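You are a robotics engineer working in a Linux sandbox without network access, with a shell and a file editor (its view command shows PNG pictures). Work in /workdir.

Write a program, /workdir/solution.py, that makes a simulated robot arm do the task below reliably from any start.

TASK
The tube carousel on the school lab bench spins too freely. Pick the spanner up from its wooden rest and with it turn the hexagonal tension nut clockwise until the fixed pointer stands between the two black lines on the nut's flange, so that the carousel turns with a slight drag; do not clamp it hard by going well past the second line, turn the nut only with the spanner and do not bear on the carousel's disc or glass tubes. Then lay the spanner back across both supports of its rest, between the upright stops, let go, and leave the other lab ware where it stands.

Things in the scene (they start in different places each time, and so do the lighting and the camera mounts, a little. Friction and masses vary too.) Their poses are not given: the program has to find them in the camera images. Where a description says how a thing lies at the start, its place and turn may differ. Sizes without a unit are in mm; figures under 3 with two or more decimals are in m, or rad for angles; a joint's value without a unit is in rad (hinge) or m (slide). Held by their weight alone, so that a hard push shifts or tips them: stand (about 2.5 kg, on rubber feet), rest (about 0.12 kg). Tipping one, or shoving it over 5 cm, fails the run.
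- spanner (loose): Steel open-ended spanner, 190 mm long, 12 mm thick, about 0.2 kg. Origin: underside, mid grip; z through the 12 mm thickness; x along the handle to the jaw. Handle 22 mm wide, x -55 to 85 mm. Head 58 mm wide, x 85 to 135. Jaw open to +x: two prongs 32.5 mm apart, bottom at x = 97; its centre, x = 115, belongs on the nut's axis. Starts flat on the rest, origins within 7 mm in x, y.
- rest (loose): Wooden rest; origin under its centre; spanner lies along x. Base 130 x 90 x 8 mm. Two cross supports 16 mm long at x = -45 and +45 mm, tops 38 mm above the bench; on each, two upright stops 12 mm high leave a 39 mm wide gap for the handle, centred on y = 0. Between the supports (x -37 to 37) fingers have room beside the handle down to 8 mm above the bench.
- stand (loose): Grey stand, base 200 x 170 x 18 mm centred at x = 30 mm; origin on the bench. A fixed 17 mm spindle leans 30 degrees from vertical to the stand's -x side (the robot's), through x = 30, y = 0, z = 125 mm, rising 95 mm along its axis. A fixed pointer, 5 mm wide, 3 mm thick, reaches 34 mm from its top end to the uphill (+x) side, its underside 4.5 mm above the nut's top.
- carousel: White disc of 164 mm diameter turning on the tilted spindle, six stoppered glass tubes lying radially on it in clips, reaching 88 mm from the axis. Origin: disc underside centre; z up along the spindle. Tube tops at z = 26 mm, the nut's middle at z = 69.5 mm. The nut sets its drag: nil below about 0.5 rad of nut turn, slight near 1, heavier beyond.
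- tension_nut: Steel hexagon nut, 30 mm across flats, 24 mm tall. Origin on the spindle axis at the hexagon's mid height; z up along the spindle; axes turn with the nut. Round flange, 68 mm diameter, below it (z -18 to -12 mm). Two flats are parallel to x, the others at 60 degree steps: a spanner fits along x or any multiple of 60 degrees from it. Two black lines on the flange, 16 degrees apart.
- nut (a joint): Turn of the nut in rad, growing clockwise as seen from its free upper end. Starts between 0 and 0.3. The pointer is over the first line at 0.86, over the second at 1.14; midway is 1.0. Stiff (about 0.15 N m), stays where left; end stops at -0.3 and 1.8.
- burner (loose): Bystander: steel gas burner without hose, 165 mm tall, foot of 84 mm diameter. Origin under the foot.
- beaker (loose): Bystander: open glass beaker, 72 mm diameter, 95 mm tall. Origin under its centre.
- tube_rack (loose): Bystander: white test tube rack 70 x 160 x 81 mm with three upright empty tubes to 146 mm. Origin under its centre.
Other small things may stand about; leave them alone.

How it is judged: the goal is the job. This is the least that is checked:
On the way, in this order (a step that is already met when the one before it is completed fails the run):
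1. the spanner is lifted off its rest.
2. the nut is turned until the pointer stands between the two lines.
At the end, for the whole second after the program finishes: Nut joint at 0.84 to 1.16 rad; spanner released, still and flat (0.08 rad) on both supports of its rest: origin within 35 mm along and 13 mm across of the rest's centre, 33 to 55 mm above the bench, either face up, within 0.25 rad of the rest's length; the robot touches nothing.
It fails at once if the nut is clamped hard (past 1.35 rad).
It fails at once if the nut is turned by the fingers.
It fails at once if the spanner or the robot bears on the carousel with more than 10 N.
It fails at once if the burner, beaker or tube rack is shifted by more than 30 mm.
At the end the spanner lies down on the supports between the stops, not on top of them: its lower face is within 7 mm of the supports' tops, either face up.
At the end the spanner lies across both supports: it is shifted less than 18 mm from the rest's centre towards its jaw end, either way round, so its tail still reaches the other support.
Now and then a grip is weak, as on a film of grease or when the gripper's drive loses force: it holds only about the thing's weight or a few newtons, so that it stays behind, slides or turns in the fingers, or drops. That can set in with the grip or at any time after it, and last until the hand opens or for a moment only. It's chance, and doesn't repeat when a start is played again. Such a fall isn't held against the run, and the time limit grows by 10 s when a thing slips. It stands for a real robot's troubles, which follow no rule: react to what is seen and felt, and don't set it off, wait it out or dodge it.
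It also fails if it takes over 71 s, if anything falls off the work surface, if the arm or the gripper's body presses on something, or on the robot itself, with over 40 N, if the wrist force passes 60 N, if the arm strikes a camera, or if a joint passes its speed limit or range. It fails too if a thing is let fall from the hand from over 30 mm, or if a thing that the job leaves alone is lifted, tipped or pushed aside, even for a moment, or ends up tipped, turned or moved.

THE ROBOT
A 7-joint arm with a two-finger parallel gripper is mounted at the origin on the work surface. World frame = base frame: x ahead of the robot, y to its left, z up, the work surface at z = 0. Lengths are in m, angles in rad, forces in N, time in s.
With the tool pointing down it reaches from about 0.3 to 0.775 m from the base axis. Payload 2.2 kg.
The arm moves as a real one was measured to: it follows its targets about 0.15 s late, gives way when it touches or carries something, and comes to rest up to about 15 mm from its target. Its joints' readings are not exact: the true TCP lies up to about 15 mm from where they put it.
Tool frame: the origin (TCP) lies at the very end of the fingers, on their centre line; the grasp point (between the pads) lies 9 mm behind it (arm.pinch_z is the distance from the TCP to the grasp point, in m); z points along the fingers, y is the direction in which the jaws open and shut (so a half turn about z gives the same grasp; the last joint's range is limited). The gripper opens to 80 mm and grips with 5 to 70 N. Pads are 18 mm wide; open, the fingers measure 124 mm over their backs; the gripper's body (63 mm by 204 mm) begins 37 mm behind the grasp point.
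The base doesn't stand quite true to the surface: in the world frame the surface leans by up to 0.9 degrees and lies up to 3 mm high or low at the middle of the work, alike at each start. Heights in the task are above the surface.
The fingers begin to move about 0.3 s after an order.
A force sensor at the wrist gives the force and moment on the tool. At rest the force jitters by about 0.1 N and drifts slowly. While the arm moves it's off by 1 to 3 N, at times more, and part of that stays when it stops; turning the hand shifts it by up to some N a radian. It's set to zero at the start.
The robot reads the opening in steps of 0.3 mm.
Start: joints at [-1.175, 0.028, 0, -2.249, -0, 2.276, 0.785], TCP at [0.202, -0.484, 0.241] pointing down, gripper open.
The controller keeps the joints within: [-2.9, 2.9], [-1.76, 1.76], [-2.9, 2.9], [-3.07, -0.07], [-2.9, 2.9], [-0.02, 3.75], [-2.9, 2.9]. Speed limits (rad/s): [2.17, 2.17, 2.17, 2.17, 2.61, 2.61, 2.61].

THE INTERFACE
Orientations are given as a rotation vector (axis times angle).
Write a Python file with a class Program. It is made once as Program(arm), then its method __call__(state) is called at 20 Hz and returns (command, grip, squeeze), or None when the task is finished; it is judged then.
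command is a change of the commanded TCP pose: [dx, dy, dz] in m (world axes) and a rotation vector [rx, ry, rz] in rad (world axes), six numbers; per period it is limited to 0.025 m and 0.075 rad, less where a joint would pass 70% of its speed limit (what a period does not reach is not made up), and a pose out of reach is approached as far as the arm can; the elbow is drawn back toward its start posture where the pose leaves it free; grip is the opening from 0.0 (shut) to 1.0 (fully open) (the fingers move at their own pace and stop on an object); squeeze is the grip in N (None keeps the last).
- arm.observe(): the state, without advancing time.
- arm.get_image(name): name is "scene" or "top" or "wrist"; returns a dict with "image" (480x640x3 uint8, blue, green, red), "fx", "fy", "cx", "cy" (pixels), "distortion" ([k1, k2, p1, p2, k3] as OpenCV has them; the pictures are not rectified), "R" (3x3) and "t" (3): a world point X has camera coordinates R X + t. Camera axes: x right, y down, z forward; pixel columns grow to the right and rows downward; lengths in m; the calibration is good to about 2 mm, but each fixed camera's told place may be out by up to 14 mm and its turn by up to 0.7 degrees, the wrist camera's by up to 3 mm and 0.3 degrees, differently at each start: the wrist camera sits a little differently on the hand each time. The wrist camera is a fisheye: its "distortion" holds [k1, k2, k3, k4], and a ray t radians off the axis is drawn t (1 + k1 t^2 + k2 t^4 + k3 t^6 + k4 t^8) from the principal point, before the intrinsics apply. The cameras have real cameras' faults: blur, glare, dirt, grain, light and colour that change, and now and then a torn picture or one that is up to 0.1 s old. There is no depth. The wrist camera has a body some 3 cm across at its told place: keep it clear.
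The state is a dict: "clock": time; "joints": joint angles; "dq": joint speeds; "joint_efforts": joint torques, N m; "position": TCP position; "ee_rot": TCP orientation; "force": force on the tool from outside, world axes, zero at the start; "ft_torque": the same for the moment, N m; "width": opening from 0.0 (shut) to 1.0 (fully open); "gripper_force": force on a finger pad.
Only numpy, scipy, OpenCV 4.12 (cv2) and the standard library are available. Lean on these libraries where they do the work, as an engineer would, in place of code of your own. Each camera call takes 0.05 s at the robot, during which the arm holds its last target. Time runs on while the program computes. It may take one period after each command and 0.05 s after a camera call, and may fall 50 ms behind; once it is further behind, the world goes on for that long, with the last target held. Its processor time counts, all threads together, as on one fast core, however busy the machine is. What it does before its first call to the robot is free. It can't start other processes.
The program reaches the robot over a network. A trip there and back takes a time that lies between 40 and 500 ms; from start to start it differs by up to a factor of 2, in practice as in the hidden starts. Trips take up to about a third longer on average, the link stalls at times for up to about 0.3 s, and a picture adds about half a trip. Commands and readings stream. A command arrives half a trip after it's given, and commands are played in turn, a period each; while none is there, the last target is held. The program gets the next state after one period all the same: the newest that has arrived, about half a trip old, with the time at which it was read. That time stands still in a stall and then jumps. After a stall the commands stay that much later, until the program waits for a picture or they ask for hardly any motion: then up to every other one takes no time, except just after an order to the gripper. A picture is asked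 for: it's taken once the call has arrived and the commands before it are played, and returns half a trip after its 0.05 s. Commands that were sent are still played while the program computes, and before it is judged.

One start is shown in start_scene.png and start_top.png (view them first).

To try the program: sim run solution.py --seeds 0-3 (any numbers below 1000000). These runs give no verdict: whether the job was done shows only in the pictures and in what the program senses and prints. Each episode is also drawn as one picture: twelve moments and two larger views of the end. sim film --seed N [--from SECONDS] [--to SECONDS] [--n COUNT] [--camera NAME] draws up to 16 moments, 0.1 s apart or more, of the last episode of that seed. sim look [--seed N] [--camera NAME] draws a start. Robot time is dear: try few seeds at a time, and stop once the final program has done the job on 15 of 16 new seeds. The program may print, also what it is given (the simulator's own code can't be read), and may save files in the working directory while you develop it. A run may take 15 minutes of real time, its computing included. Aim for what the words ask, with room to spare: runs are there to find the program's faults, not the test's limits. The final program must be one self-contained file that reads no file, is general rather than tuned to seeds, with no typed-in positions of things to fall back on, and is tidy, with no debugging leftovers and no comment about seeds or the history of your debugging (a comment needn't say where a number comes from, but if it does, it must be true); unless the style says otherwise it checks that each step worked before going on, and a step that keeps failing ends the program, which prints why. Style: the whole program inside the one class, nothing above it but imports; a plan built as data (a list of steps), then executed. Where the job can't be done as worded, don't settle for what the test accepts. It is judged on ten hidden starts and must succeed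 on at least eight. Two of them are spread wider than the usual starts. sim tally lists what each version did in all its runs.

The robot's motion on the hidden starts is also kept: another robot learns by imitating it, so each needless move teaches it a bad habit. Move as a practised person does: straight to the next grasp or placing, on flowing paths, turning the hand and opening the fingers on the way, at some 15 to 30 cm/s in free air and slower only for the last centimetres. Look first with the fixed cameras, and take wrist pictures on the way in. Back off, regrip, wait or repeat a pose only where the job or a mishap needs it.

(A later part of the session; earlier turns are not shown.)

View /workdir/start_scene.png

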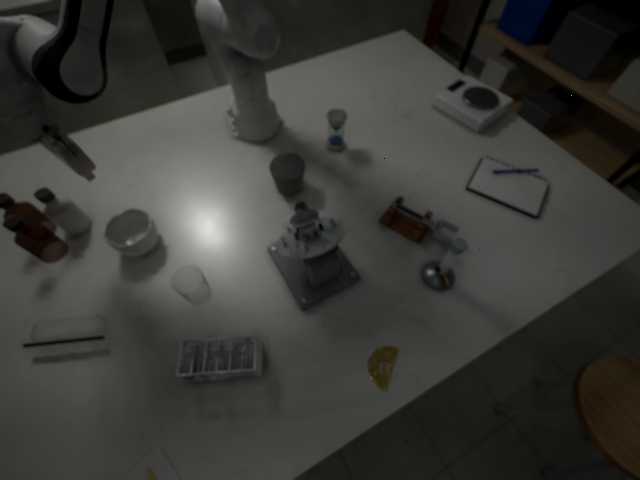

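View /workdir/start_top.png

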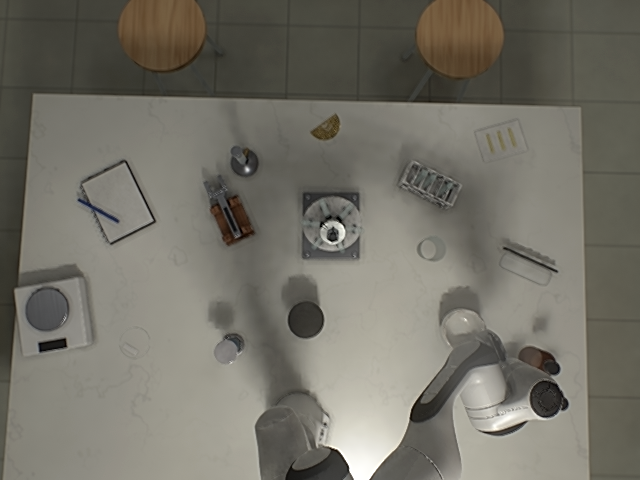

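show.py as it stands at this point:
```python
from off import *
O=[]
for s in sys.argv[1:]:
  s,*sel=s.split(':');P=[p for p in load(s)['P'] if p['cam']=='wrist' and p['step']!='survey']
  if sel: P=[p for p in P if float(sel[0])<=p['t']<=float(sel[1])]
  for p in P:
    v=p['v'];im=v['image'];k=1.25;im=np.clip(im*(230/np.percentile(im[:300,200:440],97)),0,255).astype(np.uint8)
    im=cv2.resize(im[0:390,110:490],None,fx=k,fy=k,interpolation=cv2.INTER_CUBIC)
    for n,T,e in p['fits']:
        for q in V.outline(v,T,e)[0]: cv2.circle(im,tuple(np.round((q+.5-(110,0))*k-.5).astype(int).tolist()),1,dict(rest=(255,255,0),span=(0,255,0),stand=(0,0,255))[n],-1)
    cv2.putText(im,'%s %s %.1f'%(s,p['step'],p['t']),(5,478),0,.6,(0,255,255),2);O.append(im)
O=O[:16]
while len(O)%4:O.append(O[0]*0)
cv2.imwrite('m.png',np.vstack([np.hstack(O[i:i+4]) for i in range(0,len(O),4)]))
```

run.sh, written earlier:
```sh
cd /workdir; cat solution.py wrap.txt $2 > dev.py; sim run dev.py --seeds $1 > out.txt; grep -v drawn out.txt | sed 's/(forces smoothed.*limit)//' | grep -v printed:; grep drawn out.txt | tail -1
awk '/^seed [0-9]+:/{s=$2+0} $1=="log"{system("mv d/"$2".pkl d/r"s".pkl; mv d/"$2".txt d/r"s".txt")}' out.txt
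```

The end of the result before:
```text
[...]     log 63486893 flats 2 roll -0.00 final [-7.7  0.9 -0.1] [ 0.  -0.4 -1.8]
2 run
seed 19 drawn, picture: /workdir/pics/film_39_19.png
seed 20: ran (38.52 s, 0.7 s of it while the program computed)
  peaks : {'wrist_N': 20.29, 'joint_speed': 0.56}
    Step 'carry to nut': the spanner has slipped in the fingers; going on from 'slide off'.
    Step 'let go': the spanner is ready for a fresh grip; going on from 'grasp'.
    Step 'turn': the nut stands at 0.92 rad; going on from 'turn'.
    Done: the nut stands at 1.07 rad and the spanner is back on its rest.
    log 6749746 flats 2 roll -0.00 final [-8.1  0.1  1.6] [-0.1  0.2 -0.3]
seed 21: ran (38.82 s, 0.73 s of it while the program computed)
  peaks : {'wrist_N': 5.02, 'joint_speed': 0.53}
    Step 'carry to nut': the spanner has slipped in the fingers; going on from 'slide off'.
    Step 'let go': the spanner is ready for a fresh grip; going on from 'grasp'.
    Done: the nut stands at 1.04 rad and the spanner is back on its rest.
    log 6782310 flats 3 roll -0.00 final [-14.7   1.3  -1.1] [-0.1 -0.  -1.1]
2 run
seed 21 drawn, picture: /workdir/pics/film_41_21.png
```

```bash
cd /workdir; grep -E "NUT|span" d/r14.txt | sed -n 4,30p; grep NUT d/r20.txt d/r21.txt; for s in 16 18 19; do echo $s; awk '$1>7&&$1<29' d/r$s.txt; done; python3 show.py 16:8:27 18:12:25 19:12:26; sim film --seed 17 --from 7 --to 22.5 --n 16 --camera wrist
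```

View /workdir/m.png

```text
 7.14    span [ 0.1 -0.9  0.5] [ 0.5 -1.2  0.8] q0.53
 7.14    span [-0.3  0.   3.3] [-0.3  0.6  0.1] q0.49
 7.14    span [-0.  -0.7 -0.4] [ 0.4 -0.9  0.6] q0.55
 7.14    span [-3.1 -0.1 -1.3] [0.  0.1 0. ] q0.38
10.79    span [-1.8 -0.5  1.4] [0.2 0.  0.2] q0.61
10.79    NUT [1.5 5.5 2.8] [-0.3 -0.4 -0.6] q0.73 turn 0.214 injaw [ 27.   13.6 -53.9] 0.101
13.99    span [ 2.4  0.2 -0.5] [0.  0.3 0. ] q0.63
13.99    NUT [ 0.9 -0.8  0.3] [-0.1 -0.   0.3] q0.62 turn 0.215 injaw [-1.9 -0.2 -0.4] 0.218
16.43    span [-2.9  0.8 -3. ] [0.1 0.  0.2] q0.65
16.43    NUT [-3.2 -1.  -0.3] [ 0.1 -0.7 -0.1] q0.61 turn 0.882 injaw [ 2.5 -0.8  0.7] 1.237
17.23    span [ 1.9 -0.3  0.9] [-0.2  0.3  0.1] q0.63
17.23    NUT [-0.7 -0.1  0.1] [ 0.1 -0.2 -0.1] q0.63 turn 1.075 injaw [ 2.  -0.9 -0.8] 1.336
19.02    span [ 2.3 -0.8  3.1] [-0.1  0.3 -0.4] q0.66
19.02    NUT [ 2.4  0.2 -0.2] [-0.1  0.7  0.1] q0.56 turn 1.057 injaw [-1.9  0.  -8.6] 0.787
21.12    span [-0.   0.   0.1] [-0.1  0.2  0.1] q0.63
21.12    NUT [-1.5  0.2 -0.2] [ 0.2  0.2 -0.1] q0.72 turn 1.003 injaw [ 17.   21.2 -52. ] 1.059
24.40    span [-0.3 -0.  -0.9] [ 0.4 -0.5  0.1] q0.56
27.61    span [-7.   0.9 -3. ] [ 0.   0.  -0.4] q0.63
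27.61    span [-19.4   0.3  -3. ] [ 1.2 -1.9 -1. ] q0.34
d/r20.txt:22.14    NUT [-0.8  1.3  7. ] [ 0.  -0.3  0.1] q0.57 turn 0.214 injaw [ 19.3  22.9 -48.4] 0.126
d/r20.txt:25.62    NUT [ 1.4 -0.2  2.1] [-0.4 -0.2  0.2] q0.50 turn 0.224 injaw [-1.6 -1.8 -0.8] 0.221
d/r20.txt:27.86    NUT [-0.9 -0.3 -0.4] [ 0.3 -0.3 -0.2] q0.57 turn 0.916 injaw [-1.4 -0.4 -1. ] 1.220
d/r20.txt:28.52    NUT [-0.3 -0.2 -0.2] [ 0.1 -0.2 -0.1] q0.56 turn 1.030 injaw [-1.6 -0.4 -1.8] 1.307
d/r20.txt:30.48    NUT [-0.2 -0.3 -0. ] [ 0.1  0.6 -0. ] q0.58 turn 1.068 injaw [ 16.5  20.6 -57.1] 1.018
d/r21.txt:23.60    NUT [-6.   3.2  2.6] [ 0.2 -0.7 -1.6] q0.66 turn 0.081 injaw [ 26.   12.4 -56.7] 0.090
d/r21.txt:26.72    NUT [-0.3  0.5  1.8] [ 0.2 -0.2  0.4] q0.60 turn 0.078 injaw [ 3.2 -0.4  0.3] 0.088
d/r21.txt:29.20    NUT [-0.5 -0.4 -0.1] [ 0.1 -0.1  0.1] q0.57 turn 1.043 injaw [-0.5 -0.2 -0.7] 1.228
d/r21.txt:31.30    NUT [ 1.1  0.7 -0.5] [-0.3  0.4  0.4] q0.52 turn 1.045 injaw [ 27.4  14.  -59.3] 1.045
16
 7.27    span [-0.   1.1  0.1] [ 0.3 -0.7  0.3] q0.64
 7.27 == carry to nut
 7.92 INJECT
 9.14    span [-7.2  4.3 -0.8] [-0.1  0.2  0.1] q0.24
 9.14    span [-2.4  0.2 -2.6] [-0.8 -0.1  0. ] q0.32
 9.14    span [-2.8  2.7  0.1] [0.3 0.  0.2] q0.39
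 9.14    span [-4.   3.4 -2.2] [-0.8 -0.8 -0. ] q0.44
 9.14 !! the spanner has slipped in the fingers
 9.14 == carry to rest
 9.46 !! the spanner has slipped out of the fingers
 9.46 == search
11.37    FIND [424.6 162.9   9.5] [  2.9 -14.  -19.3] q0.57
13.79    span [-14.8   6.1  -1.8] [-0.4 -1.  -1.6] q0.43
13.79 == grasp
14.83    span [ -2.3  -3.9 -13.5] [-0.9  2.3 -0.7] q0.40
15.03    span [ -1.3  -3.9 -14.4] [-1.3  2.4 -0.3] q0.43
16.68 == lift
17.23    span [-0.5 -5.4 -7.6] [0.  0.6 0.2] q0.43
17.23    span [-2.9  1.5  4. ] [ 0.  -0.1 -0.3] q0.28
17.23    span [ 4.7 -0.1 -1.3] [0.1 0.  0. ] q0.30
17.23    span [3.4 1.8 1.1] [-0.1 -0.3  0.1] q0.29
17.23 !! the spanner has slipped in the fingers
17.23 == carry to rest
19.55    span [-2.3  8.1  8.7] [ 0.4 -0.5 -0.3] q0.35
19.55    span [ 1.6  3.6 -1.3] [-0.  -0.   0.2] q0.23
19.55    span [-4.8  3.7  0.6] [-0.1 -0.3  0.3] q0.25
19.55    span [-0.   3.8  0.4] [-0.  -0.2  0.3] q0.25
19.55 == lay down
22.07 == let go
23.62    rest [3.1 0.6 2.4] [-0.1 -0.   1.1] q0.72
23.62    span [  4.3 -15.4   2.4] [ 0.  -0.1  0. ] q0.35
23.62    span [-16.6  19.6  -7.6] [1.5 2.1 1.4] q0.33
23.81    rest [-3.3 -0.  -1.4] [-0.2  0.  -0.7] q0.72
23.81    span [-7.   4.1  1.7] [ 0.1 -0.3  1.8] q0.53
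23.81    span [-19.1  18.4  -1.9] [ 0.4  0.8 -0.1] q0.28
23.81 !! the spanner is ready for a fresh grip
23.81 == grasp
24.49    rest [0.8 0.2 0.4] [-0.2  0.  -0.1] q0.72
24.49    span [ 0.3 -0.1  1.5] [ 0.1 -0.3  0.1] q0.53
25.95 == lift
26.51    span [0.2 0.2 1.1] [ 0.1 -0.2  0.2] q0.55
26.51 == carry to nut
18
 7.39    span [-0.7 -0.6  0.3] [ 0.4 -0.6  0.4] q0.62
 7.39 == carry to nut
10.60    span [-3.  0.  1.] [-0.1 -0.2  0.1] q0.61
10.60    NUT [ 2.8 -2.4  5.2] [-0.3 -0.4 -0.8] q0.64 turn 0.275 injaw [ 17.7  19.4 -50.8] 0.107
10.60 == line up
11.14 INJECT
11.84 == slide on
12.34 !! the spanner has slipped out of the fingers
12.34 == search
15.16    FIND [419.4  28.5  63.4] [-29.4  11.4 132.9] q0.67
19.19    span [-14.   16.2  30.4] [-0.5  3.   0.1] q0.12
19.19 !! what looked like the spanner is something else
19.19 == search
22.93    FIND [ 652.4 -277.6   23.4] [ -13.6  -11.3 -133.4] q0.54
25.51    span [ -2.7   1.1 -25.8] [ 0.1  6.6 -1.9] q0.48
25.51 == grasp
26.55    span [-5.6 -3.2  2. ] [-1.  -1.2  1.1] q0.53
28.75 !! the fingers did not close firmly on the handle
28.75 == grasp
19
 7.13 == lift
 7.69    span [-0.4  1.9 -0.1] [ 0.1 -0.5 -0.1] q0.55
 7.69    span [-5.6  2.  -5.1] [-0.   0.4 -0.1] q0.55
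 7.69    span [-0.6  1.1 -0.7] [ 0.2 -0.2  0.2] q0.44
 7.69    span [3.2 0.3 2.4] [ 0.1 -0.2 -0.1] q0.34
 7.69 == carry to nut
10.57    span [-0.4 -0.2  0.8] [-0.1 -0.2  0. ] q0.67
10.57    NUT [ 0.  -5.5  6.7] [-0.3 -0.2 -1.9] q0.62 turn 0.244 injaw [  9.4  23.2 -53.6] 0.096
10.57 == line up
11.11 INJECT
11.86 == slide on
12.35 !! the spanner has slipped out of the fingers
12.35 == search
15.07    FIND [ 683.1 -166.3   14.8] [   7.9    4.2 -110. ] q0.53
18.10    span [ -7.8   5.6 -29.5] [-0.8  2.8  0.2] q0.52
18.10 == grasp
19.20    span [-7.2  0.7 12.9] [ 1.5 -0.8 -0.4] q0.40
19.38    span [-9.9  0.8 11.3] [ 1.2 -0.2 -0.4] q0.40
19.38 !! the spanner is not under the hand
19.38 == search
22.23    FIND [ 684.  -167.7    8.6] [   0.9    0.4 -115.7] q0.63
25.45    span [-9.9  2.7 -6.3] [-0.1  0.1  0.8] q0.65
25.45 == grasp
26.44    span [ 0.2 -0.6  7.8] [-0.2  0.3  0.7] q0.60
28.51 == lift
picture: /workdir/pics/part_0_17.png
```

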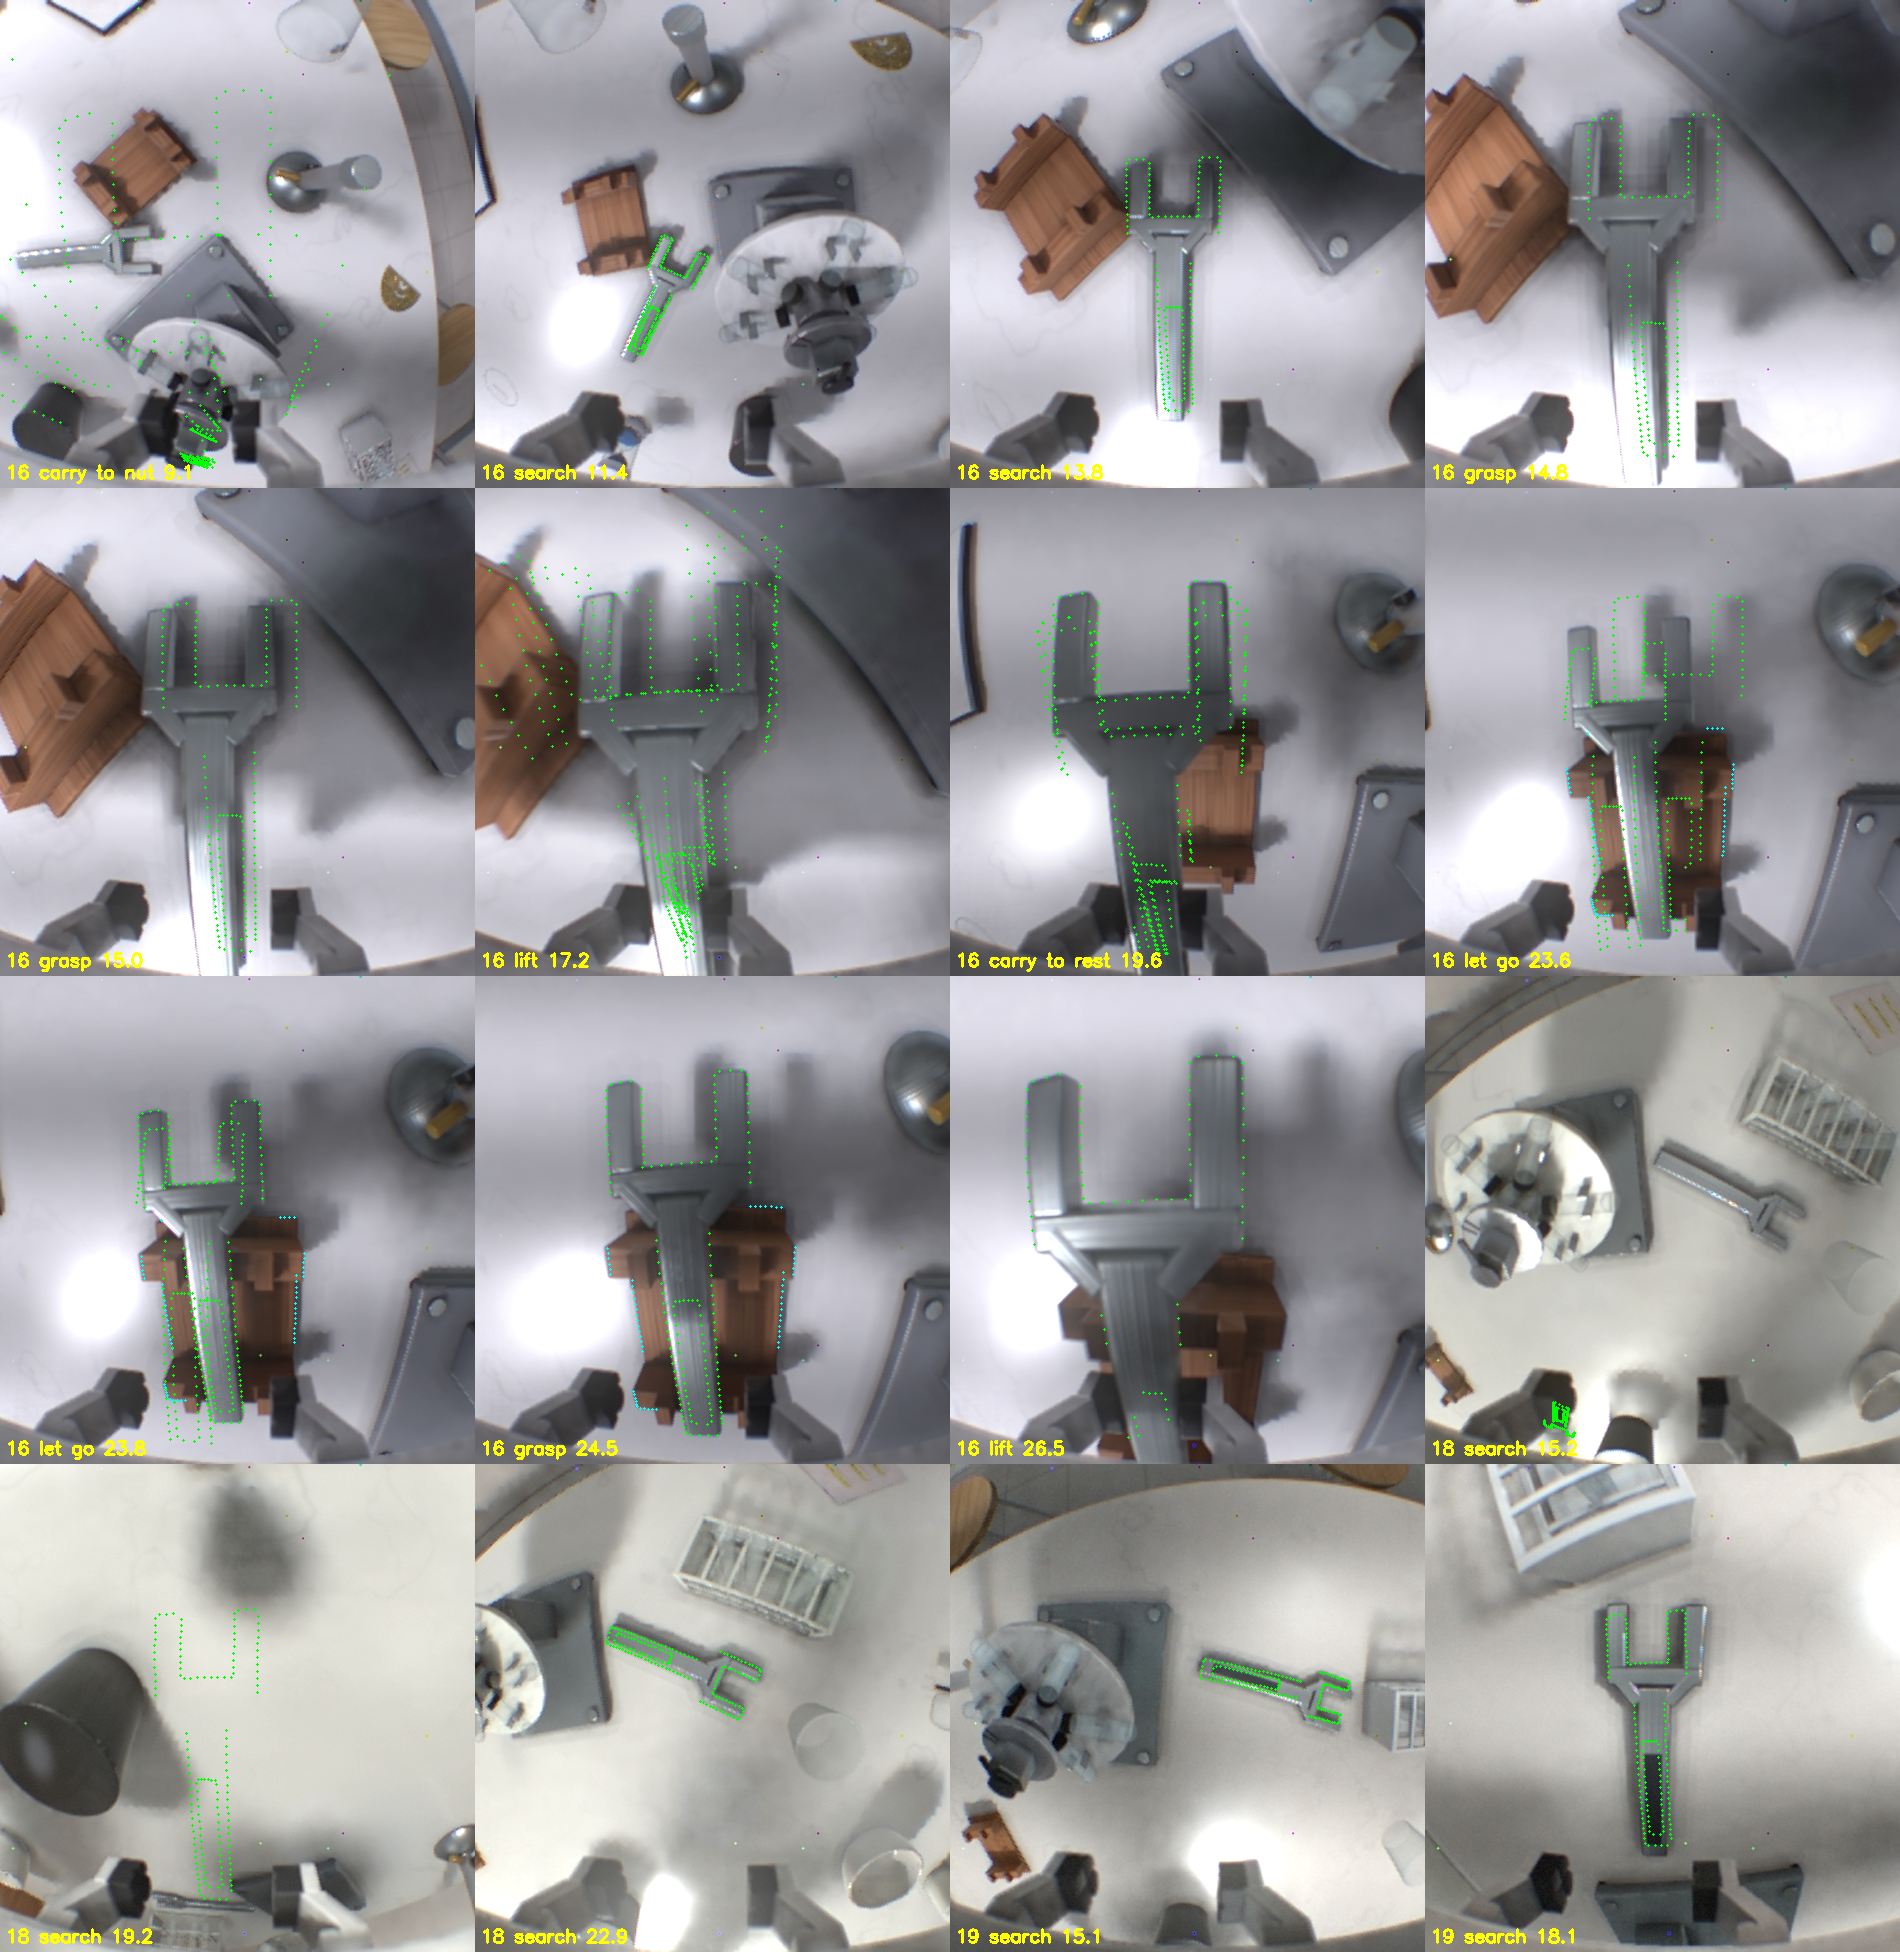

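```bash
cd /workdir && sed -n 1,600p solution.py
```

```bash
cd /workdir && sed -n 601,1250p solution.py
```

```bash
cd /workdir && cat run.sh wrap.txt inj.txt off.py show.py ed.py; ls; ls d
```

```text
import cv2
import numpy as np
from scipy.interpolate import BPoly
from scipy.ndimage import gaussian_filter1d
from scipy.spatial.transform import Rotation


class Program:
    """Sets the carousel's tension nut with the spanner and lays the spanner back on its rest.

    Poses are 4x4 matrices. Things are found by fitting models of their edges to the pictures.
    The steps of the plan that move the arm are generators of one command per period.
    """

    PERIOD = 0.05
    FAST, CAREFUL, CREEP = 0.30, 0.10, 0.03     # speeds, m/s
    ACCELERATION, BRAKING = 0.7, 0.3            # m/s^2
    TURN_RADIUS = 0.25                          # a radian of hand turn counts as this much path, m
    LAG = 0.165                                 # how late the arm follows, the network aside, s
    AJAR, SQUEEZE = 0.62, 60.0                  # opening round the handle; grip, N
    GRIP_ALONG = 0.019                          # as near the heavy head as the rest's support allows, m
    SET_BACK = 0.006                            # laid back this far towards its tail, it cannot tip, m
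    MOUTH, RIDE = 0.037, 0.002                  # the jaw just off the nut; its height above the nut's middle, m
    NUT_GOAL, NUT_TOLERANCE = 1.0, 0.07         # rad
    PLAY = 0.24                                 # turn of the jaw from square on the flats until it bites, rad
    TURNS = np.arange(-0.3, 1.8, 0.01)          # the nut's range, rad
    MAX_LEAN = 0.3                              # of the hand over the rest, rad
    TRIES = 4

    JOINT_LOW = np.array([-2.9, -1.76, -2.9, -3.07, -2.9, -0.02, -2.9])
    JOINT_HIGH = np.array([2.9, 1.76, 2.9, -0.07, 2.9, 3.75, 2.9])
    JOINT_SPEED = np.array([2.17, 2.17, 2.17, 2.17, 2.61, 2.61, 2.61])
    # The arm as a spring with friction, roughly: it trails its target by friction over stiffness.
    JOINT_STIFFNESS = np.diag([40, 30, 50, 25, 35, 25, 10])
    TOOL_STIFFNESS = np.diag([375, 375, 375, 7.5, 7.5, 7.5])
    JOINT_FRICTION = np.array([0.25, 0.35, 0.2, 0.45, 0.45, 0.55, 0.28])
    # Modified Denavit-Hartenberg rows: a, d, and alpha in quarter turns.
    LINKS = [(0, 0.333, 0), (0, 0, -1), (0, 0.316, 1), (0.0825, 0, 1), (-0.0825, 0.384, -1), (0, 0, 1),
             (0.088, 0, 1)]

    class Setback(Exception):
        """A step did not work; `resume` names the step to go on from, if not the plan's usual one."""

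        def __init__(self, reason, resume=None):
            super().__init__(reason)
            self.resume = resume

    def __init__(self, arm):
        cv2.setNumThreads(1)
        self.arm = arm
        self.build_models()
        self.state = arm.observe()
        self.aim = self.tool()                  # where the hand should be
        self.sent = self.tool()                 # the commanded pose: the aim plus the lead and the trim
        self.aims = [(self.state["clock"], self.aim)]
        self.trip = 0.1                         # network round trip, until it is measured
        self.picture_times = []
        self.off_path = np.zeros(6)             # the smoothed miss, and its integral:
        self.trim = np.zeros(6)
        self.rubbing = np.zeros(7)              # the way each joint last moved, -1 to 1
        self.load = 0.0                         # weight carried, N
        self.speed = 0.0
        self.stalled = 0                        # periods without a new state
        self.weak_readings = 0                  # states in a row with little force on the pads
        self.force = np.zeros(3)
        self.free_force = None                  # reading without contact; set while contact is expected
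        self.opening, self.squeeze = 1.0, self.SQUEEZE

        self.overview = self.rest = self.spanner = self.spindle = None
        self.held = None                        # the spanner in the tool frame, while it is gripped
        self.good_grip = False                  # whether it lies in the fingers fit for use
        self.lost_at = None                     # where to search for it
        self.searches = 0
        self.roll = 0.0                         # of the hand about the handle, at the rest
        self.flats = None                       # which pair of flats is used, in sixths of a turn
        self.nut_turn = 0.15                    # middle of its range at the start, until it is seen
        self.turn_evidence = np.where(np.abs(self.TURNS - 0.15) < 0.18, 0.0, -100.0)
        self.nut_set = False
        self.commands = self.execute(self.make_plan())

    def __call__(self, state):
        self.sense(state)
        command = next(self.commands, None)
        return None if command is None else (command, self.opening, self.squeeze)

    # ---------------------------------------------------------------- the plan

    def make_plan(self):
        """Rows of: name, action, when it is needed, and the step to go on from if it fails."""
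        def always():
            return True

        def lost():
            return self.spanner is None

        def nut_to_do():
            return self.good_grip and not self.nut_set

        return [
            ("survey", self.survey, always, "survey"),
            ("reach", self.reach, always, "reach"),
            ("search", self.search, lost, "search"),
            ("grasp", self.grasp, always, "grasp"),
            ("lift", self.lift, always, "grasp"),
            ("carry to nut", self.carry_to_nut, nut_to_do, "carry to nut"),
            ("line up", self.line_up, nut_to_do, "carry to nut"),
            ("slide on", self.slide_on, nut_to_do, "slide on"),
            ("turn", self.turn_nut, nut_to_do, "turn"),
            ("slide off", self.slide_off, lambda: self.jaw_below_pointer(self.aim), "slide off"),
            ("check pointer", self.check_pointer, nut_to_do, "line up"),
            ("carry to rest", self.carry_to_rest, always, "carry to rest"),
            ("lay down", self.lay_down, always, "carry to rest"),
            ("let go", self.let_go, always, "grasp"),
        ]

    def execute(self, plan):
        names = [row[0] for row in plan]
        failures = dict.fromkeys(names, 0)
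        index = 0
        while index < len(plan):
            name, action, needed, fallback = plan[index]
            index += 1
            if not needed():
                continue
            try:
                yield from action() or ()
            except self.Setback as setback:
                failures[name] += 1
                if failures[name] == self.TRIES:
                    print(f"Stopped: step '{name}' keeps failing: {setback}.")
                    return
                index = names.index(setback.resume or fallback)
                print(f"Step '{name}': {setback}; going on from '{names[index]}'.")
        print(f"Done: the nut stands at {self.nut_turn:.2f} rad and the spanner is back on its rest.")

    # ---------------------------------------------------------------- the steps

    def survey(self):
        self.picture("wrist")                   # taken at rest, it tells how the camera sits on the hand
        self.overview = self.picture("top")
        stand, stand_score = self.find_stand(self.overview)
        self.rest, rest_score = self.find_rest(self.overview)
        yield self.command(self.aim)
        if min(stand_score, rest_score) < 0.25:
            raise self.Setback("the stand or the rest is not to be seen from above")
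        self.stand_from_above = stand
        self.spindle = stand @ self.spindle_on_stand
        self.spanner = self.rest @ self.on_supports

    def reach(self):
        self.opening = self.AJAR
        goal = self.grip_pose(0.11)
        start, end = self.aim[:3, 3], goal[:3, 3]
        arc = [self.at_height(0.6 * start + 0.4 * end, 0.30), self.at_height(end, 0.42)]
        yield from self.move(goal, self.FAST, arc if np.linalg.norm(end - start) > 0.1 else [], self.CAREFUL)
        view, from_above = self.picture("wrist"), self.rest[:3, 3]
        if not self.see_rest(view, (0.04, 0.025)):
            raise self.Setback("the wrist camera does not find the rest")
        # The top camera and the arm are out by much the same at the stand as at the rest.
        self.spindle = self.pose(self.rest[:3, 3] - from_above) @ self.spindle
        self.roll = self.roll_clear_of_carousel()
        if not self.see_spanner(view, (0.012, 0.005), self.rest @ self.ways_on_rest):
            if not self.see_lying((0.016, 0.012), self.rest @ self.ways_on_rest):
                raise self.loss("the spanner is not on its rest", self.rest[:3, 3])

    def search(self):
        """Find a spanner that has got away, looking down from a new side at each try."""
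        bearing = np.arctan2(self.lost_at[1], self.lost_at[0])
        shift = [(-0.04, 0, 0), (-0.06, -0.12, 0), (-0.06, 0.12, 0), (-0.14, 0, 0)][self.searches % 4]
        self.searches += 1
        radius = np.clip(np.hypot(*self.lost_at[:2]), 0.45, 0.68)
        lookout = self.pose(rotvec=(0, 0, bearing)) @ self.pose(np.add((radius, 0, 0.29), shift)) @ self.downward
        yield from self.move(lookout, self.FAST, [self.at_height(self.aim[:3, 3], 0.3)] * 2)
        yield from self.settle(0.015, 0.4)
        found, quality = self.find_spanner(self.picture("wrist"))
        if quality < 0.42:
            raise self.Setback("the spanner is not to be seen")
        self.spanner = found
        goal = self.grip_pose(0.11)
        yield from self.move(goal, self.FAST, [self.at_height(goal[:3, 3], 0.29)] * 2, self.CREEP)
        if not self.see_spanner(self.picture("wrist"), (0.015, 0.03), [found]):
            raise self.loss("what looked like the spanner is something else", self.lost_at)

    def grasp(self):
        yield from self.move(self.grip_pose(0.04), 2 * self.CAREFUL, [self.grip_pose(0.07)[:3, 3]], self.CREEP)
        if not self.see_lying((0.008, 0.014), [self.spanner]):
            raise self.loss("the spanner is not under the hand", self.aim[:3, 3])
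        above = [self.grip_pose(0.03)[:3, 3]]
        if (self.grip_pose() - self.rest)[2, 3] > 0.026:
            yield from self.move(self.grip_pose(), 0.8 * self.CAREFUL, above)
        else:
            yield from self.touch_down(self.grip_pose(0.015), self.grip_pose(), above)
        self.opening, self.squeeze = 0.0, self.SQUEEZE
        if self.flats is None:
            yield from self.choose_flats()
        yield from self.wait(1.2, lambda: self.gap() < 0.024 and self.state["gripper_force"] > 0.5 * self.SQUEEZE)
        self.free_force = None
        if abs(self.gap() - 0.022) > 0.004 or self.state["gripper_force"] < 0.25 * self.SQUEEZE:
            yield from self.open_hand()
            raise self.Setback("the fingers did not close firmly on the handle")
        lies = np.linalg.inv(self.tool()) @ self.spanner
        self.good_grip = lies[0, 0] > 0
        self.held = self.pose((lies[0, 3], 0, lies[2, 3]), (np.pi, 0, 0) if self.good_grip else (0, np.pi, 0))
        self.searches = 0

    def lift(self):
        yield from self.move(self.pose((0, 0, 0.035)) @ self.aim, 1.5 * self.CAREFUL, end_speed=self.CAREFUL)
        self.see_held(self.picture("wrist"), fresh=True)

    def carry_to_nut(self):
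        goal = self.hand_at_nut(self.nut_turn, *self.viewpoint(self.flats))
        if (yield from self.move(goal, self.FAST, self.arc_between(self.aim, goal), until=self.grip_falters)):
            yield from self.wait(0.3, lambda: not self.grip_falters())
            self.see_held(self.picture("wrist"))
            if self.grip_falters():
                self.good_grip = False
            raise self.Setback("the grip faltered")
        yield from self.settle(0.008, 0.15)
        if not self.see_nut((0.02, 0.018), 0.1):
            raise self.Setback("the wrist camera does not find the nut")

    def line_up(self):
        out = self.clear_of_pointer(self.MOUTH + 0.002)
        self.free_force = self.force
        if (yield from self.move_jaw([(out, 0.045), (out, 0.03), (out, 0.015), (out, self.RIDE),
                                      (self.MOUTH, self.RIDE)], 0.8 * self.CAREFUL)):
            yield from self.move_jaw([(out, 0.05)], self.CAREFUL, limit=np.inf)
            self.free_force = None
            raise self.Setback("the spanner met something on the way down")

    def slide_on(self):
        """Push the jaw on. A prong that meets the nut twists the wrist, which tells the way to step aside."""
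        yield from self.settle(0.003, 0.3)
        self.free_force, free_twist = self.force, self.twist()
        out, twist, aside = self.MOUTH, 0.0, 0.0
        for _ in range(round(5 / self.PERIOD)):
            resistance = -self.contact() @ self.aim[:3, 0]
            if out <= 0.001 or abs(aside) > 0.009 or resistance > (3 if self.seated() else 12):
                break
            if resistance > 2:
                twist += self.twist() - free_twist
                step = np.sign(twist) * 0.005 * self.PERIOD
                aside += step
                self.spindle = self.pose(step * self.aim[:3, 1]) @ self.spindle
            elif self.stalled < 2:
                twist = 0.0
                out -= self.PERIOD * self.CREEP * (0.6 if out > 0.022 else 1.0)
            yield self.command(self.hand_at_nut(self.nut_turn, out, self.RIDE))
        yield from self.settle(0.005, 0.3)
        if not (self.see_nut((0.005, 0.006)) and self.seated()):
            yield from self.move_jaw([(self.MOUTH, self.RIDE)], 2 * self.CREEP, limit=25)
            raise self.Setback("the jaw did not go on to the nut")

    def turn_nut(self):
        way = np.sign(self.NUT_GOAL - self.nut_turn)
        start = self.jaw_on_nut(self.aim)[1]
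        end = self.NUT_GOAL + way * np.clip(way * (start - self.nut_turn), self.PLAY, self.PLAY + 0.15)
        yield from self.follow(lambda u: self.hand_at_nut(start + u * (end - start), 0, self.RIDE), 1.6 * self.CAREFUL,
                               until=lambda: np.linalg.norm(self.contact()) > 20)
        yield from self.wait(0.5, lambda: way * (end - self.jaw_on_nut(self.tool())[1]) < 0.04)
        self.expect_turn(self.jaw_on_nut(self.tool())[1] - way * self.PLAY)
        self.see_nut((0.005, 0.006))
        if self.jaw_on_nut(self.tool())[0][0] > 0.016:
            yield from self.move_jaw([(self.MOUTH, self.RIDE)], 2 * self.CREEP, limit=25)
            raise self.Setback("the jaw has come off the nut", "slide on")
        if abs(self.nut_turn - self.NUT_GOAL) > self.NUT_TOLERANCE:
            raise self.Setback(f"the nut stands at {self.nut_turn:.2f} rad")

    def slide_off(self):
        """Ease the jaw square to the flats, draw it off and raise it past the pointer."""
        out = self.clear_of_pointer(0.02)
        if self.jaw_on_nut(self.aim)[0][0] < 0.01:
            yield from self.move_jaw([(0.004, self.RIDE)], 1.5 * self.CAREFUL, 2 * self.CREEP, np.inf)
            yield from self.move_jaw([(out - 0.012, self.RIDE)], 0.7 * self.CAREFUL, self.CAREFUL, np.inf)
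        yield from self.move_jaw([(out, self.RIDE), (out, 0.015), (out, 0.03), (out, 0.045),
< truncated lines 276-339 >
...  """The nut has moved to about this turn, so what was seen of it before no longer counts."""
        self.nut_turn = turn
        self.turn_evidence = -((self.TURNS - turn) / 0.12) ** 2

    def grip_pose(self, up=0.0):
        """The hand round the handle, its camera towards the jaw if the last joint can turn that far."""
        along, roll = self.GRIP_ALONG, 0.0
        on_rest = np.linalg.inv(self.rest) @ self.spanner
        if np.all(np.abs(on_rest[:3, 3] - (0, 0, 0.04)) < (0.05, 0.03, 0.025)) and on_rest[0, 0] > 0.7:
            along, roll = along - on_rest[0, 3], self.roll
        hand = self.spanner @ self.pose((along, 0, up + 0.006), (roll, 0, 0)) @ self.pose((0, 0, -0.01)) @ self.downward
        bearing = np.arctan2(hand[1, 3], hand[0, 3])
        last_joint = np.angle(np.exp(1j * (np.pi / 4 + bearing - self.heading(hand))))
        return hand if abs(last_joint) < 2.65 else hand @ self.pose(rotvec=(0, 0, np.pi))

    def roll_clear_of_carousel(self):
        """The least sideways lean at the rest that keeps the gripper's body away from the carousel's tubes."""
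        rim = self.apply(np.linalg.inv(self.rest) @ self.spindle, self.circle(88, -52, 36)[:, :3])
        for roll in 0.05 * np.arange(5) * np.sign(rim[:, 1].mean()):
            body = self.pose((self.GRIP_ALONG, 0, 0.044), (roll, 0, 0))
            beside = np.abs(self.apply(np.linalg.inv(body), rim)[:, :2]) - (0.032, 0.102)
            if beside.max(1).min() > 0.018:
                break
        return roll

    def hand_at_nut(self, turn, out, up, side=0.0, flats=None):
        """The hand pose with the jaw square to a nut so turned, `out` from its axis, `up` it and to one `side`."""
        heading = (self.flats if flats is None else flats) * np.pi / 3 - turn
        held = np.linalg.inv(self.grip_pose()) @ self.spanner if self.held is None else self.held
        jaw = self.spindle @ self.pose(rotvec=(0, 0, heading)) @ self.pose((-out, side, up))
        return jaw @ np.linalg.inv(held @ self.jaw_on_spanner)

    def viewpoint(self, flats):
        """The jaw's place (out, up, side) over the nut from which the camera sees the lines between the prongs."""
        lines = self.NUT_GOAL - flats * np.pi / 3
        return 0.022 - 0.012 * max(np.cos(lines), 0), 0.056, 0.024 * min(np.sin(lines), 0)

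    def hand_at_rest(self, up):
        """The hand pose with the spanner over its rest, as level as the hand may lean, the fingers between
        the supports."""
        grip = np.linalg.inv(self.held) @ self.grasp_point
        place = (np.clip(grip[0, 3] - self.SET_BACK, -self.GRIP_ALONG, self.GRIP_ALONG), grip[1, 3], grip[2, 3] + up)
        lean = np.clip(self.droop(), -self.MAX_LEAN, self.MAX_LEAN)
        facing = self.pose(rotvec=(0, 0, self.heading(grip))) @ self.downward
        return self.rest @ self.on_supports @ self.pose(place, (self.roll, -lean, 0)) @ facing @ np.linalg.inv(self.grasp_point)

    def droop(self):
        """The angle by which the spanner's head has sunk in the fingers."""
        return np.arcsin(self.held[2, 0])

    def askew(self, hand):
        """How far, at worst, the handle lies to one side of where a hand pose would have it."""
        ends = np.array([[-0.065, 0, 0], [0.03, 0, 0]])
        return np.abs((self.apply(self.tool(), ends) - self.apply(hand, ends)) @ hand[:3, 1]).max()

    def jaw_on_nut(self, hand):
        """For a hand pose: where the nut's centre lies in the jaw, and the nut turn the jaw is square to."""
        nut = np.linalg.inv(hand @ self.held @ self.jaw_on_spanner) @ self.spindle
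        facing = nut @ self.pose(rotvec=(0, 0, self.flats * np.pi / 3))
        return nut[:3, 3], self.heading(facing)

    def jaw_below_pointer(self, hand):
        centre = self.jaw_on_nut(hand)[0]
        return centre[2] > -0.015 and np.linalg.norm(centre) < 0.06 and abs(self.droop()) < 0.2

    def seated(self):
        return np.all(np.abs(self.jaw_on_nut(self.tool())[0]) < (0.009, 0.005, 0.007))

    def clear_of_pointer(self, least):
        """How far out the jaw must be for the prongs to pass the pointer, going up or down."""
        heading = self.flats * np.pi / 3 - self.nut_turn
        radii = np.linspace(0.012, 0.034, 12)
        over_prongs = radii[radii * abs(np.sin(heading)) > 0.008]
        return np.max(0.032 - over_prongs * np.cos(heading), initial=least)

    def lies_on_supports(self, spanner, slack=0.0):
        off = np.linalg.inv(self.rest @ self.on_supports) @ spanner
        return (np.all(np.abs(off[:3, 3] + (0.008, 0, 0)) < np.add((0.014, 0.01, 0.008), slack))
                and min(off[0, 0], off[2, 2]) > 0.985)

    def arc_between(self, start, end):
        """Control points for going straight up, over the carousel and the lab ware, and down again."""
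        a, b = start[:3, 3], end[:3, 3]
        if np.linalg.norm((b - a)[:2]) < 0.04:
            return []
        height = 0.34 + (0 if self.held is None else 0.13 * abs(self.droop()))
        return [self.at_height(p, max(height, p[2] + 0.03)) for p in (a, b)]

    def choose_flats(self):
        """Pick the side from which the arm can turn the nut best, one candidate per period."""
        costs = {}
        for flats in range(4):
            costs[flats] = self.cost_of_flats(flats)
            yield self.command(self.aim)
        self.flats = min(costs, key=costs.get)

    def cost_of_flats(self, flats):
        """Rehearse the job and weigh joint travel, joint limits, hand turn, singular postures and clutter."""
        over = self.hand_at_nut(self.nut_turn, *self.viewpoint(flats), flats=flats)
        way_there = self.curve(self.aim, over, self.arc_between(self.aim, over))
        turns = np.linspace(0, self.NUT_GOAL + self.PLAY, 9)
        work = [self.hand_at_nut(turn, out, up, flats=flats) for turn, out, up in
                [(0.1, 0.04, 0.03), (0, 0.04, 0), *[(turn, 0, 0) for turn in turns], (self.NUT_GOAL, 0.025, 0)]]
        there, ease_there = self.rehearse(self.state["joints"], [way_there(u) for u in np.linspace(0, 1, 16)], 0.2)
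        joints, ease = self.rehearse(there[-1], work, 0.5)
        every = np.vstack([there, joints])
        margin = np.minimum(every - self.JOINT_LOW, self.JOINT_HIGH - every).min()
        travel = np.abs(np.diff(every, axis=0)).max(1)
        return (0.5 * travel[:len(there)].sum() + travel[len(there):].sum() + 30 * max(0, 0.2 - margin)
                + 0.4 * np.linalg.norm(self.between(self.aim, over)[3:])
                + 0.05 / ease.min() + 0.01 / ease_there.min() + 4 * self.clutter_under(work))

    def clutter_under(self, hands):
        """The risk, about 0 to 1, that the spanner's tail meets something, judged from the top picture."""
        held = np.linalg.inv(self.grip_pose()) @ self.spanner
        as_from_above = self.stand_from_above @ self.spindle_on_stand @ np.linalg.inv(self.spindle)
        tails = self.apply(as_from_above @ np.array(hands) @ held, np.array([[-0.055, 0, 0]]))
        around = self.grid(*[np.linspace(-0.02, 0.02, 9)] * 2, [0])
        slopes = self.sample(self.slopes(self.overview["light"], 1.0, 0.05), self.project(self.overview, tails + around))
        busy = np.linalg.norm(slopes, axis=-1).mean(1)
        seen = np.interp(busy, (0.2, 0.4), (0, 1)) * np.interp(tails[:, 0, 2], (0.14, 0.18), (1, 0))
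        unseen_glass = np.interp(tails[:, 0, 2], (0.1, 0.12), (0.3, 0))
        return np.max(seen + unseen_glass)

    # ---------------------------------------------------------------- moving the arm

    def tool(self):
        return self.pose(self.state["position"], self.state["ee_rot"])

    def gap(self):
        return 0.08 * self.state["width"]

    def grip_falters(self):
        return self.weak_readings > 1

    def twist(self):
        return self.state["ft_torque"] @ self.tool()[:3, 2]

    def contact(self):
        return np.zeros(3) if self.free_force is None else self.force - self.free_force

    def miss(self, wanted):
        """Shift (at the jaw, if the spanner is held) and rotation from the hand's pose to a wanted one."""
        point = np.eye(4) if self.held is None else self.held @ self.jaw_on_spanner
        return self.between(self.tool() @ point, wanted @ point)

    def sense(self, state):
        """Take in a state: trim out what the arm misses its aim by, and yield to contact."""
        elapsed = min(state["clock"] - self.state["clock"], 2 * self.PERIOD)
        self.stalled = 0 if elapsed > 0 else self.stalled + 1
        if self.stalled:
            return
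        self.state = state
        self.weak_readings = self.weak_readings + 1 if state["gripper_force"] < 0.6 * self.SQUEEZE else 0
        self.force = 0.5 * (self.force + state["force"])
        push = self.contact()
        self.off_path += 0.4 * (self.path_error() / (1 + (np.linalg.norm(push) / 2) ** 2) - self.off_path)
        rates = np.repeat((2.2, 1.5), 3) / (1 + (self.speed / 0.2) ** 2)
        self.trim += elapsed * rates * self.off_path
        self.trim[:3] += elapsed * 0.001 * self.beyond(push, 3.0)
        self.trim = self.trim.clip(np.repeat((-0.08, -0.3), 3), np.repeat((0.08, 0.3), 3))

    def path_error(self):
        """The miss against the best matching recent aim: a link that stalls makes the arm late, not wrong."""
        due = self.state["clock"] - self.trip - self.LAG - self.PERIOD / 2
        while len(self.aims) > 1 and self.aims[1][0] < due - 0.4:
            self.aims.pop(0)
        late = np.arange(-0.08, 0.4, 0.01)
        stamps, misses = [stamp for stamp, _ in self.aims], np.array([self.miss(aim) for _, aim in self.aims])
        errors = np.column_stack([np.interp(due - late, stamps, column) for column in misses.T])
        return errors[np.argmin(np.linalg.norm(errors * np.repeat((1, 0.1), 3), axis=1) + 0.03 * np.abs(late))]

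    def lead(self, aim):
        """How far the target must run ahead of the aim to overcome friction and carry the load."""
        jacobian = self.kinematics(self.state["joints"])[1]
        motion = self.damped_inverse(jacobian) @ self.between(self.aims[-1][1], aim)
        self.rubbing = (self.rubbing + (motion / 0.008).clip(-0.6, 0.6)).clip(-1, 1)
        self.load += 0.3 * ((0.0 if self.held is None else 1.9) - self.load)
        stiffness = self.JOINT_STIFFNESS + jacobian.T @ self.TOOL_STIFFNESS @ jacobian
        return jacobian @ np.linalg.solve(stiffness, self.JOINT_FRICTION * self.rubbing + self.load * jacobian[2])

    def command(self, aim):
        if self.held is not None and self.gap() < 0.009:
            raise self.loss("the spanner has slipped out of the fingers", self.state["position"])
        change = self.between(self.sent, self.nudged(aim, self.lead(aim) + self.trim + 0.35 * self.off_path))
        change /= max(1, np.linalg.norm(change[:3]) / 0.024, np.linalg.norm(change[3:]) / 0.072)
        self.aim, self.sent = aim, self.nudged(self.sent, change)
        self.aims.append((self.state["clock"] + self.stalled * self.PERIOD, aim))
        return change

    def curve(self, start, goal, via):
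        """A Bezier path of poses; the hand turns mostly in the middle of it."""
        points = BPoly(np.array([start[:3, 3], *via, goal[:3, 3]])[:, None], [0, 1])
        rotation = self.between(start, goal)[3:]
        swing = np.arctan2(goal[1, 3], goal[0, 3]) - np.arctan2(start[1, 3], start[0, 3])
        if abs(rotation[2]) > 1.2 and abs(self.state["joints"][6] + swing - rotation[2]) > np.pi:
            rotation = rotation * (1 - 2 * np.pi / np.linalg.norm(rotation))    # round the last joint's other way
        return lambda u: self.nudged(start, np.r_[points(u) - start[:3, 3],
                                                  rotation * (u * u * (3 - 2 * u) if len(via) else u)])

    def move(self, goal, speed, via=(), end_speed=0.0, until=None):
        return (yield from self.follow(self.curve(self.aim, goal, via), speed, end_speed, until))

    def move_jaw(self, places, speed, end_speed=0.0, limit=8.0):
        """Take the jaw, square to the nut, along a curve whose control points are (out, up) from the nut.

        Returns True if a contact force over the limit stopped it."""
        jaw = self.held @ self.jaw_on_spanner
        *via, goal = (self.hand_at_nut(self.nut_turn, *place) @ jaw for place in places)
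        path, hand = self.curve(self.aim @ jaw, goal, [pose[:3, 3] for pose in via]), np.linalg.inv(jaw)
        return (yield from self.follow(lambda u: path(u) @ hand, speed, end_speed,
                                       lambda: np.linalg.norm(self.contact()) > limit))

    def follow(self, path, speed, end_speed=0.0, until=None):
        """Run along path(0..1) with limited acceleration. Returns True if `until` cut it short."""
        knots = np.linspace(0, 1, 25)
        poses = [path(u) for u in knots]
        marks = np.cumsum([0] + [self.length(self.between(a, b)) + 1e-9 for a, b in zip(poses, poses[1:])])
        done, stopping = 0.0, False
        while done < marks[-1]:
            stopping = stopping or (until is not None and until())
            if stopping and self.speed <= self.CAREFUL:
                end_speed = 0.0
                break
            if self.stalled > 1 and speed < self.FAST:
                yield self.command(self.aim)    # no fine work without fresh readings
                continue
            left = marks[-1] - done
            self.speed = min(self.speed + (-1 if stopping else 1) * self.ACCELERATION * self.PERIOD, speed,
                             np.sqrt(end_speed ** 2 + 2 * self.BRAKING * left), max(end_speed, 0.02) + 3 * left)
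            ahead = path(np.interp(done + self.speed * self.PERIOD, marks, knots))
            self.speed /= max(1.0, self.joint_load(self.between(path(np.interp(done, marks, knots)), ahead)) / 0.5)
            done += self.speed * self.PERIOD
            yield self.command(path(np.interp(done, marks, knots)))
        self.speed = min(self.speed, end_speed)
        return stopping

    def wait(self, seconds, until):
        """Hold the aim until a condition is met. Returns whether it was met in time."""
        for _ in range(round(seconds / self.PERIOD)):
            if until():
                return True
            self.speed = 0.0
            yield self.command(self.aim)
        return False

    def settle(self, tolerance, seconds):
        return (yield from self.wait(seconds, lambda: np.linalg.norm(self.miss(self.aim)[:3]) < tolerance))

    def kinematics(self, joints):
        """The TCP's pose and Jacobian."""
        frames = [np.eye(4)]
        for link in self.links @ self.flat_poses(np.outer(joints, (0, 0, 1))):
            frames.append(frames[-1] @ link)
        tcp, frames = frames[-1] @ self.tcp_on_last_link, np.array(frames[1:])
        axes = frames[:, :3, 2]
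        return tcp, np.hstack([np.cross(axes, tcp[:3, 3] - frames[:, :3, 3]), axes]).T

    @staticmethod
    def damped_inverse(jacobian):
        return jacobian.T @ np.linalg.inv(jacobian @ jacobian.T + 1e-4 * np.eye(6))
```

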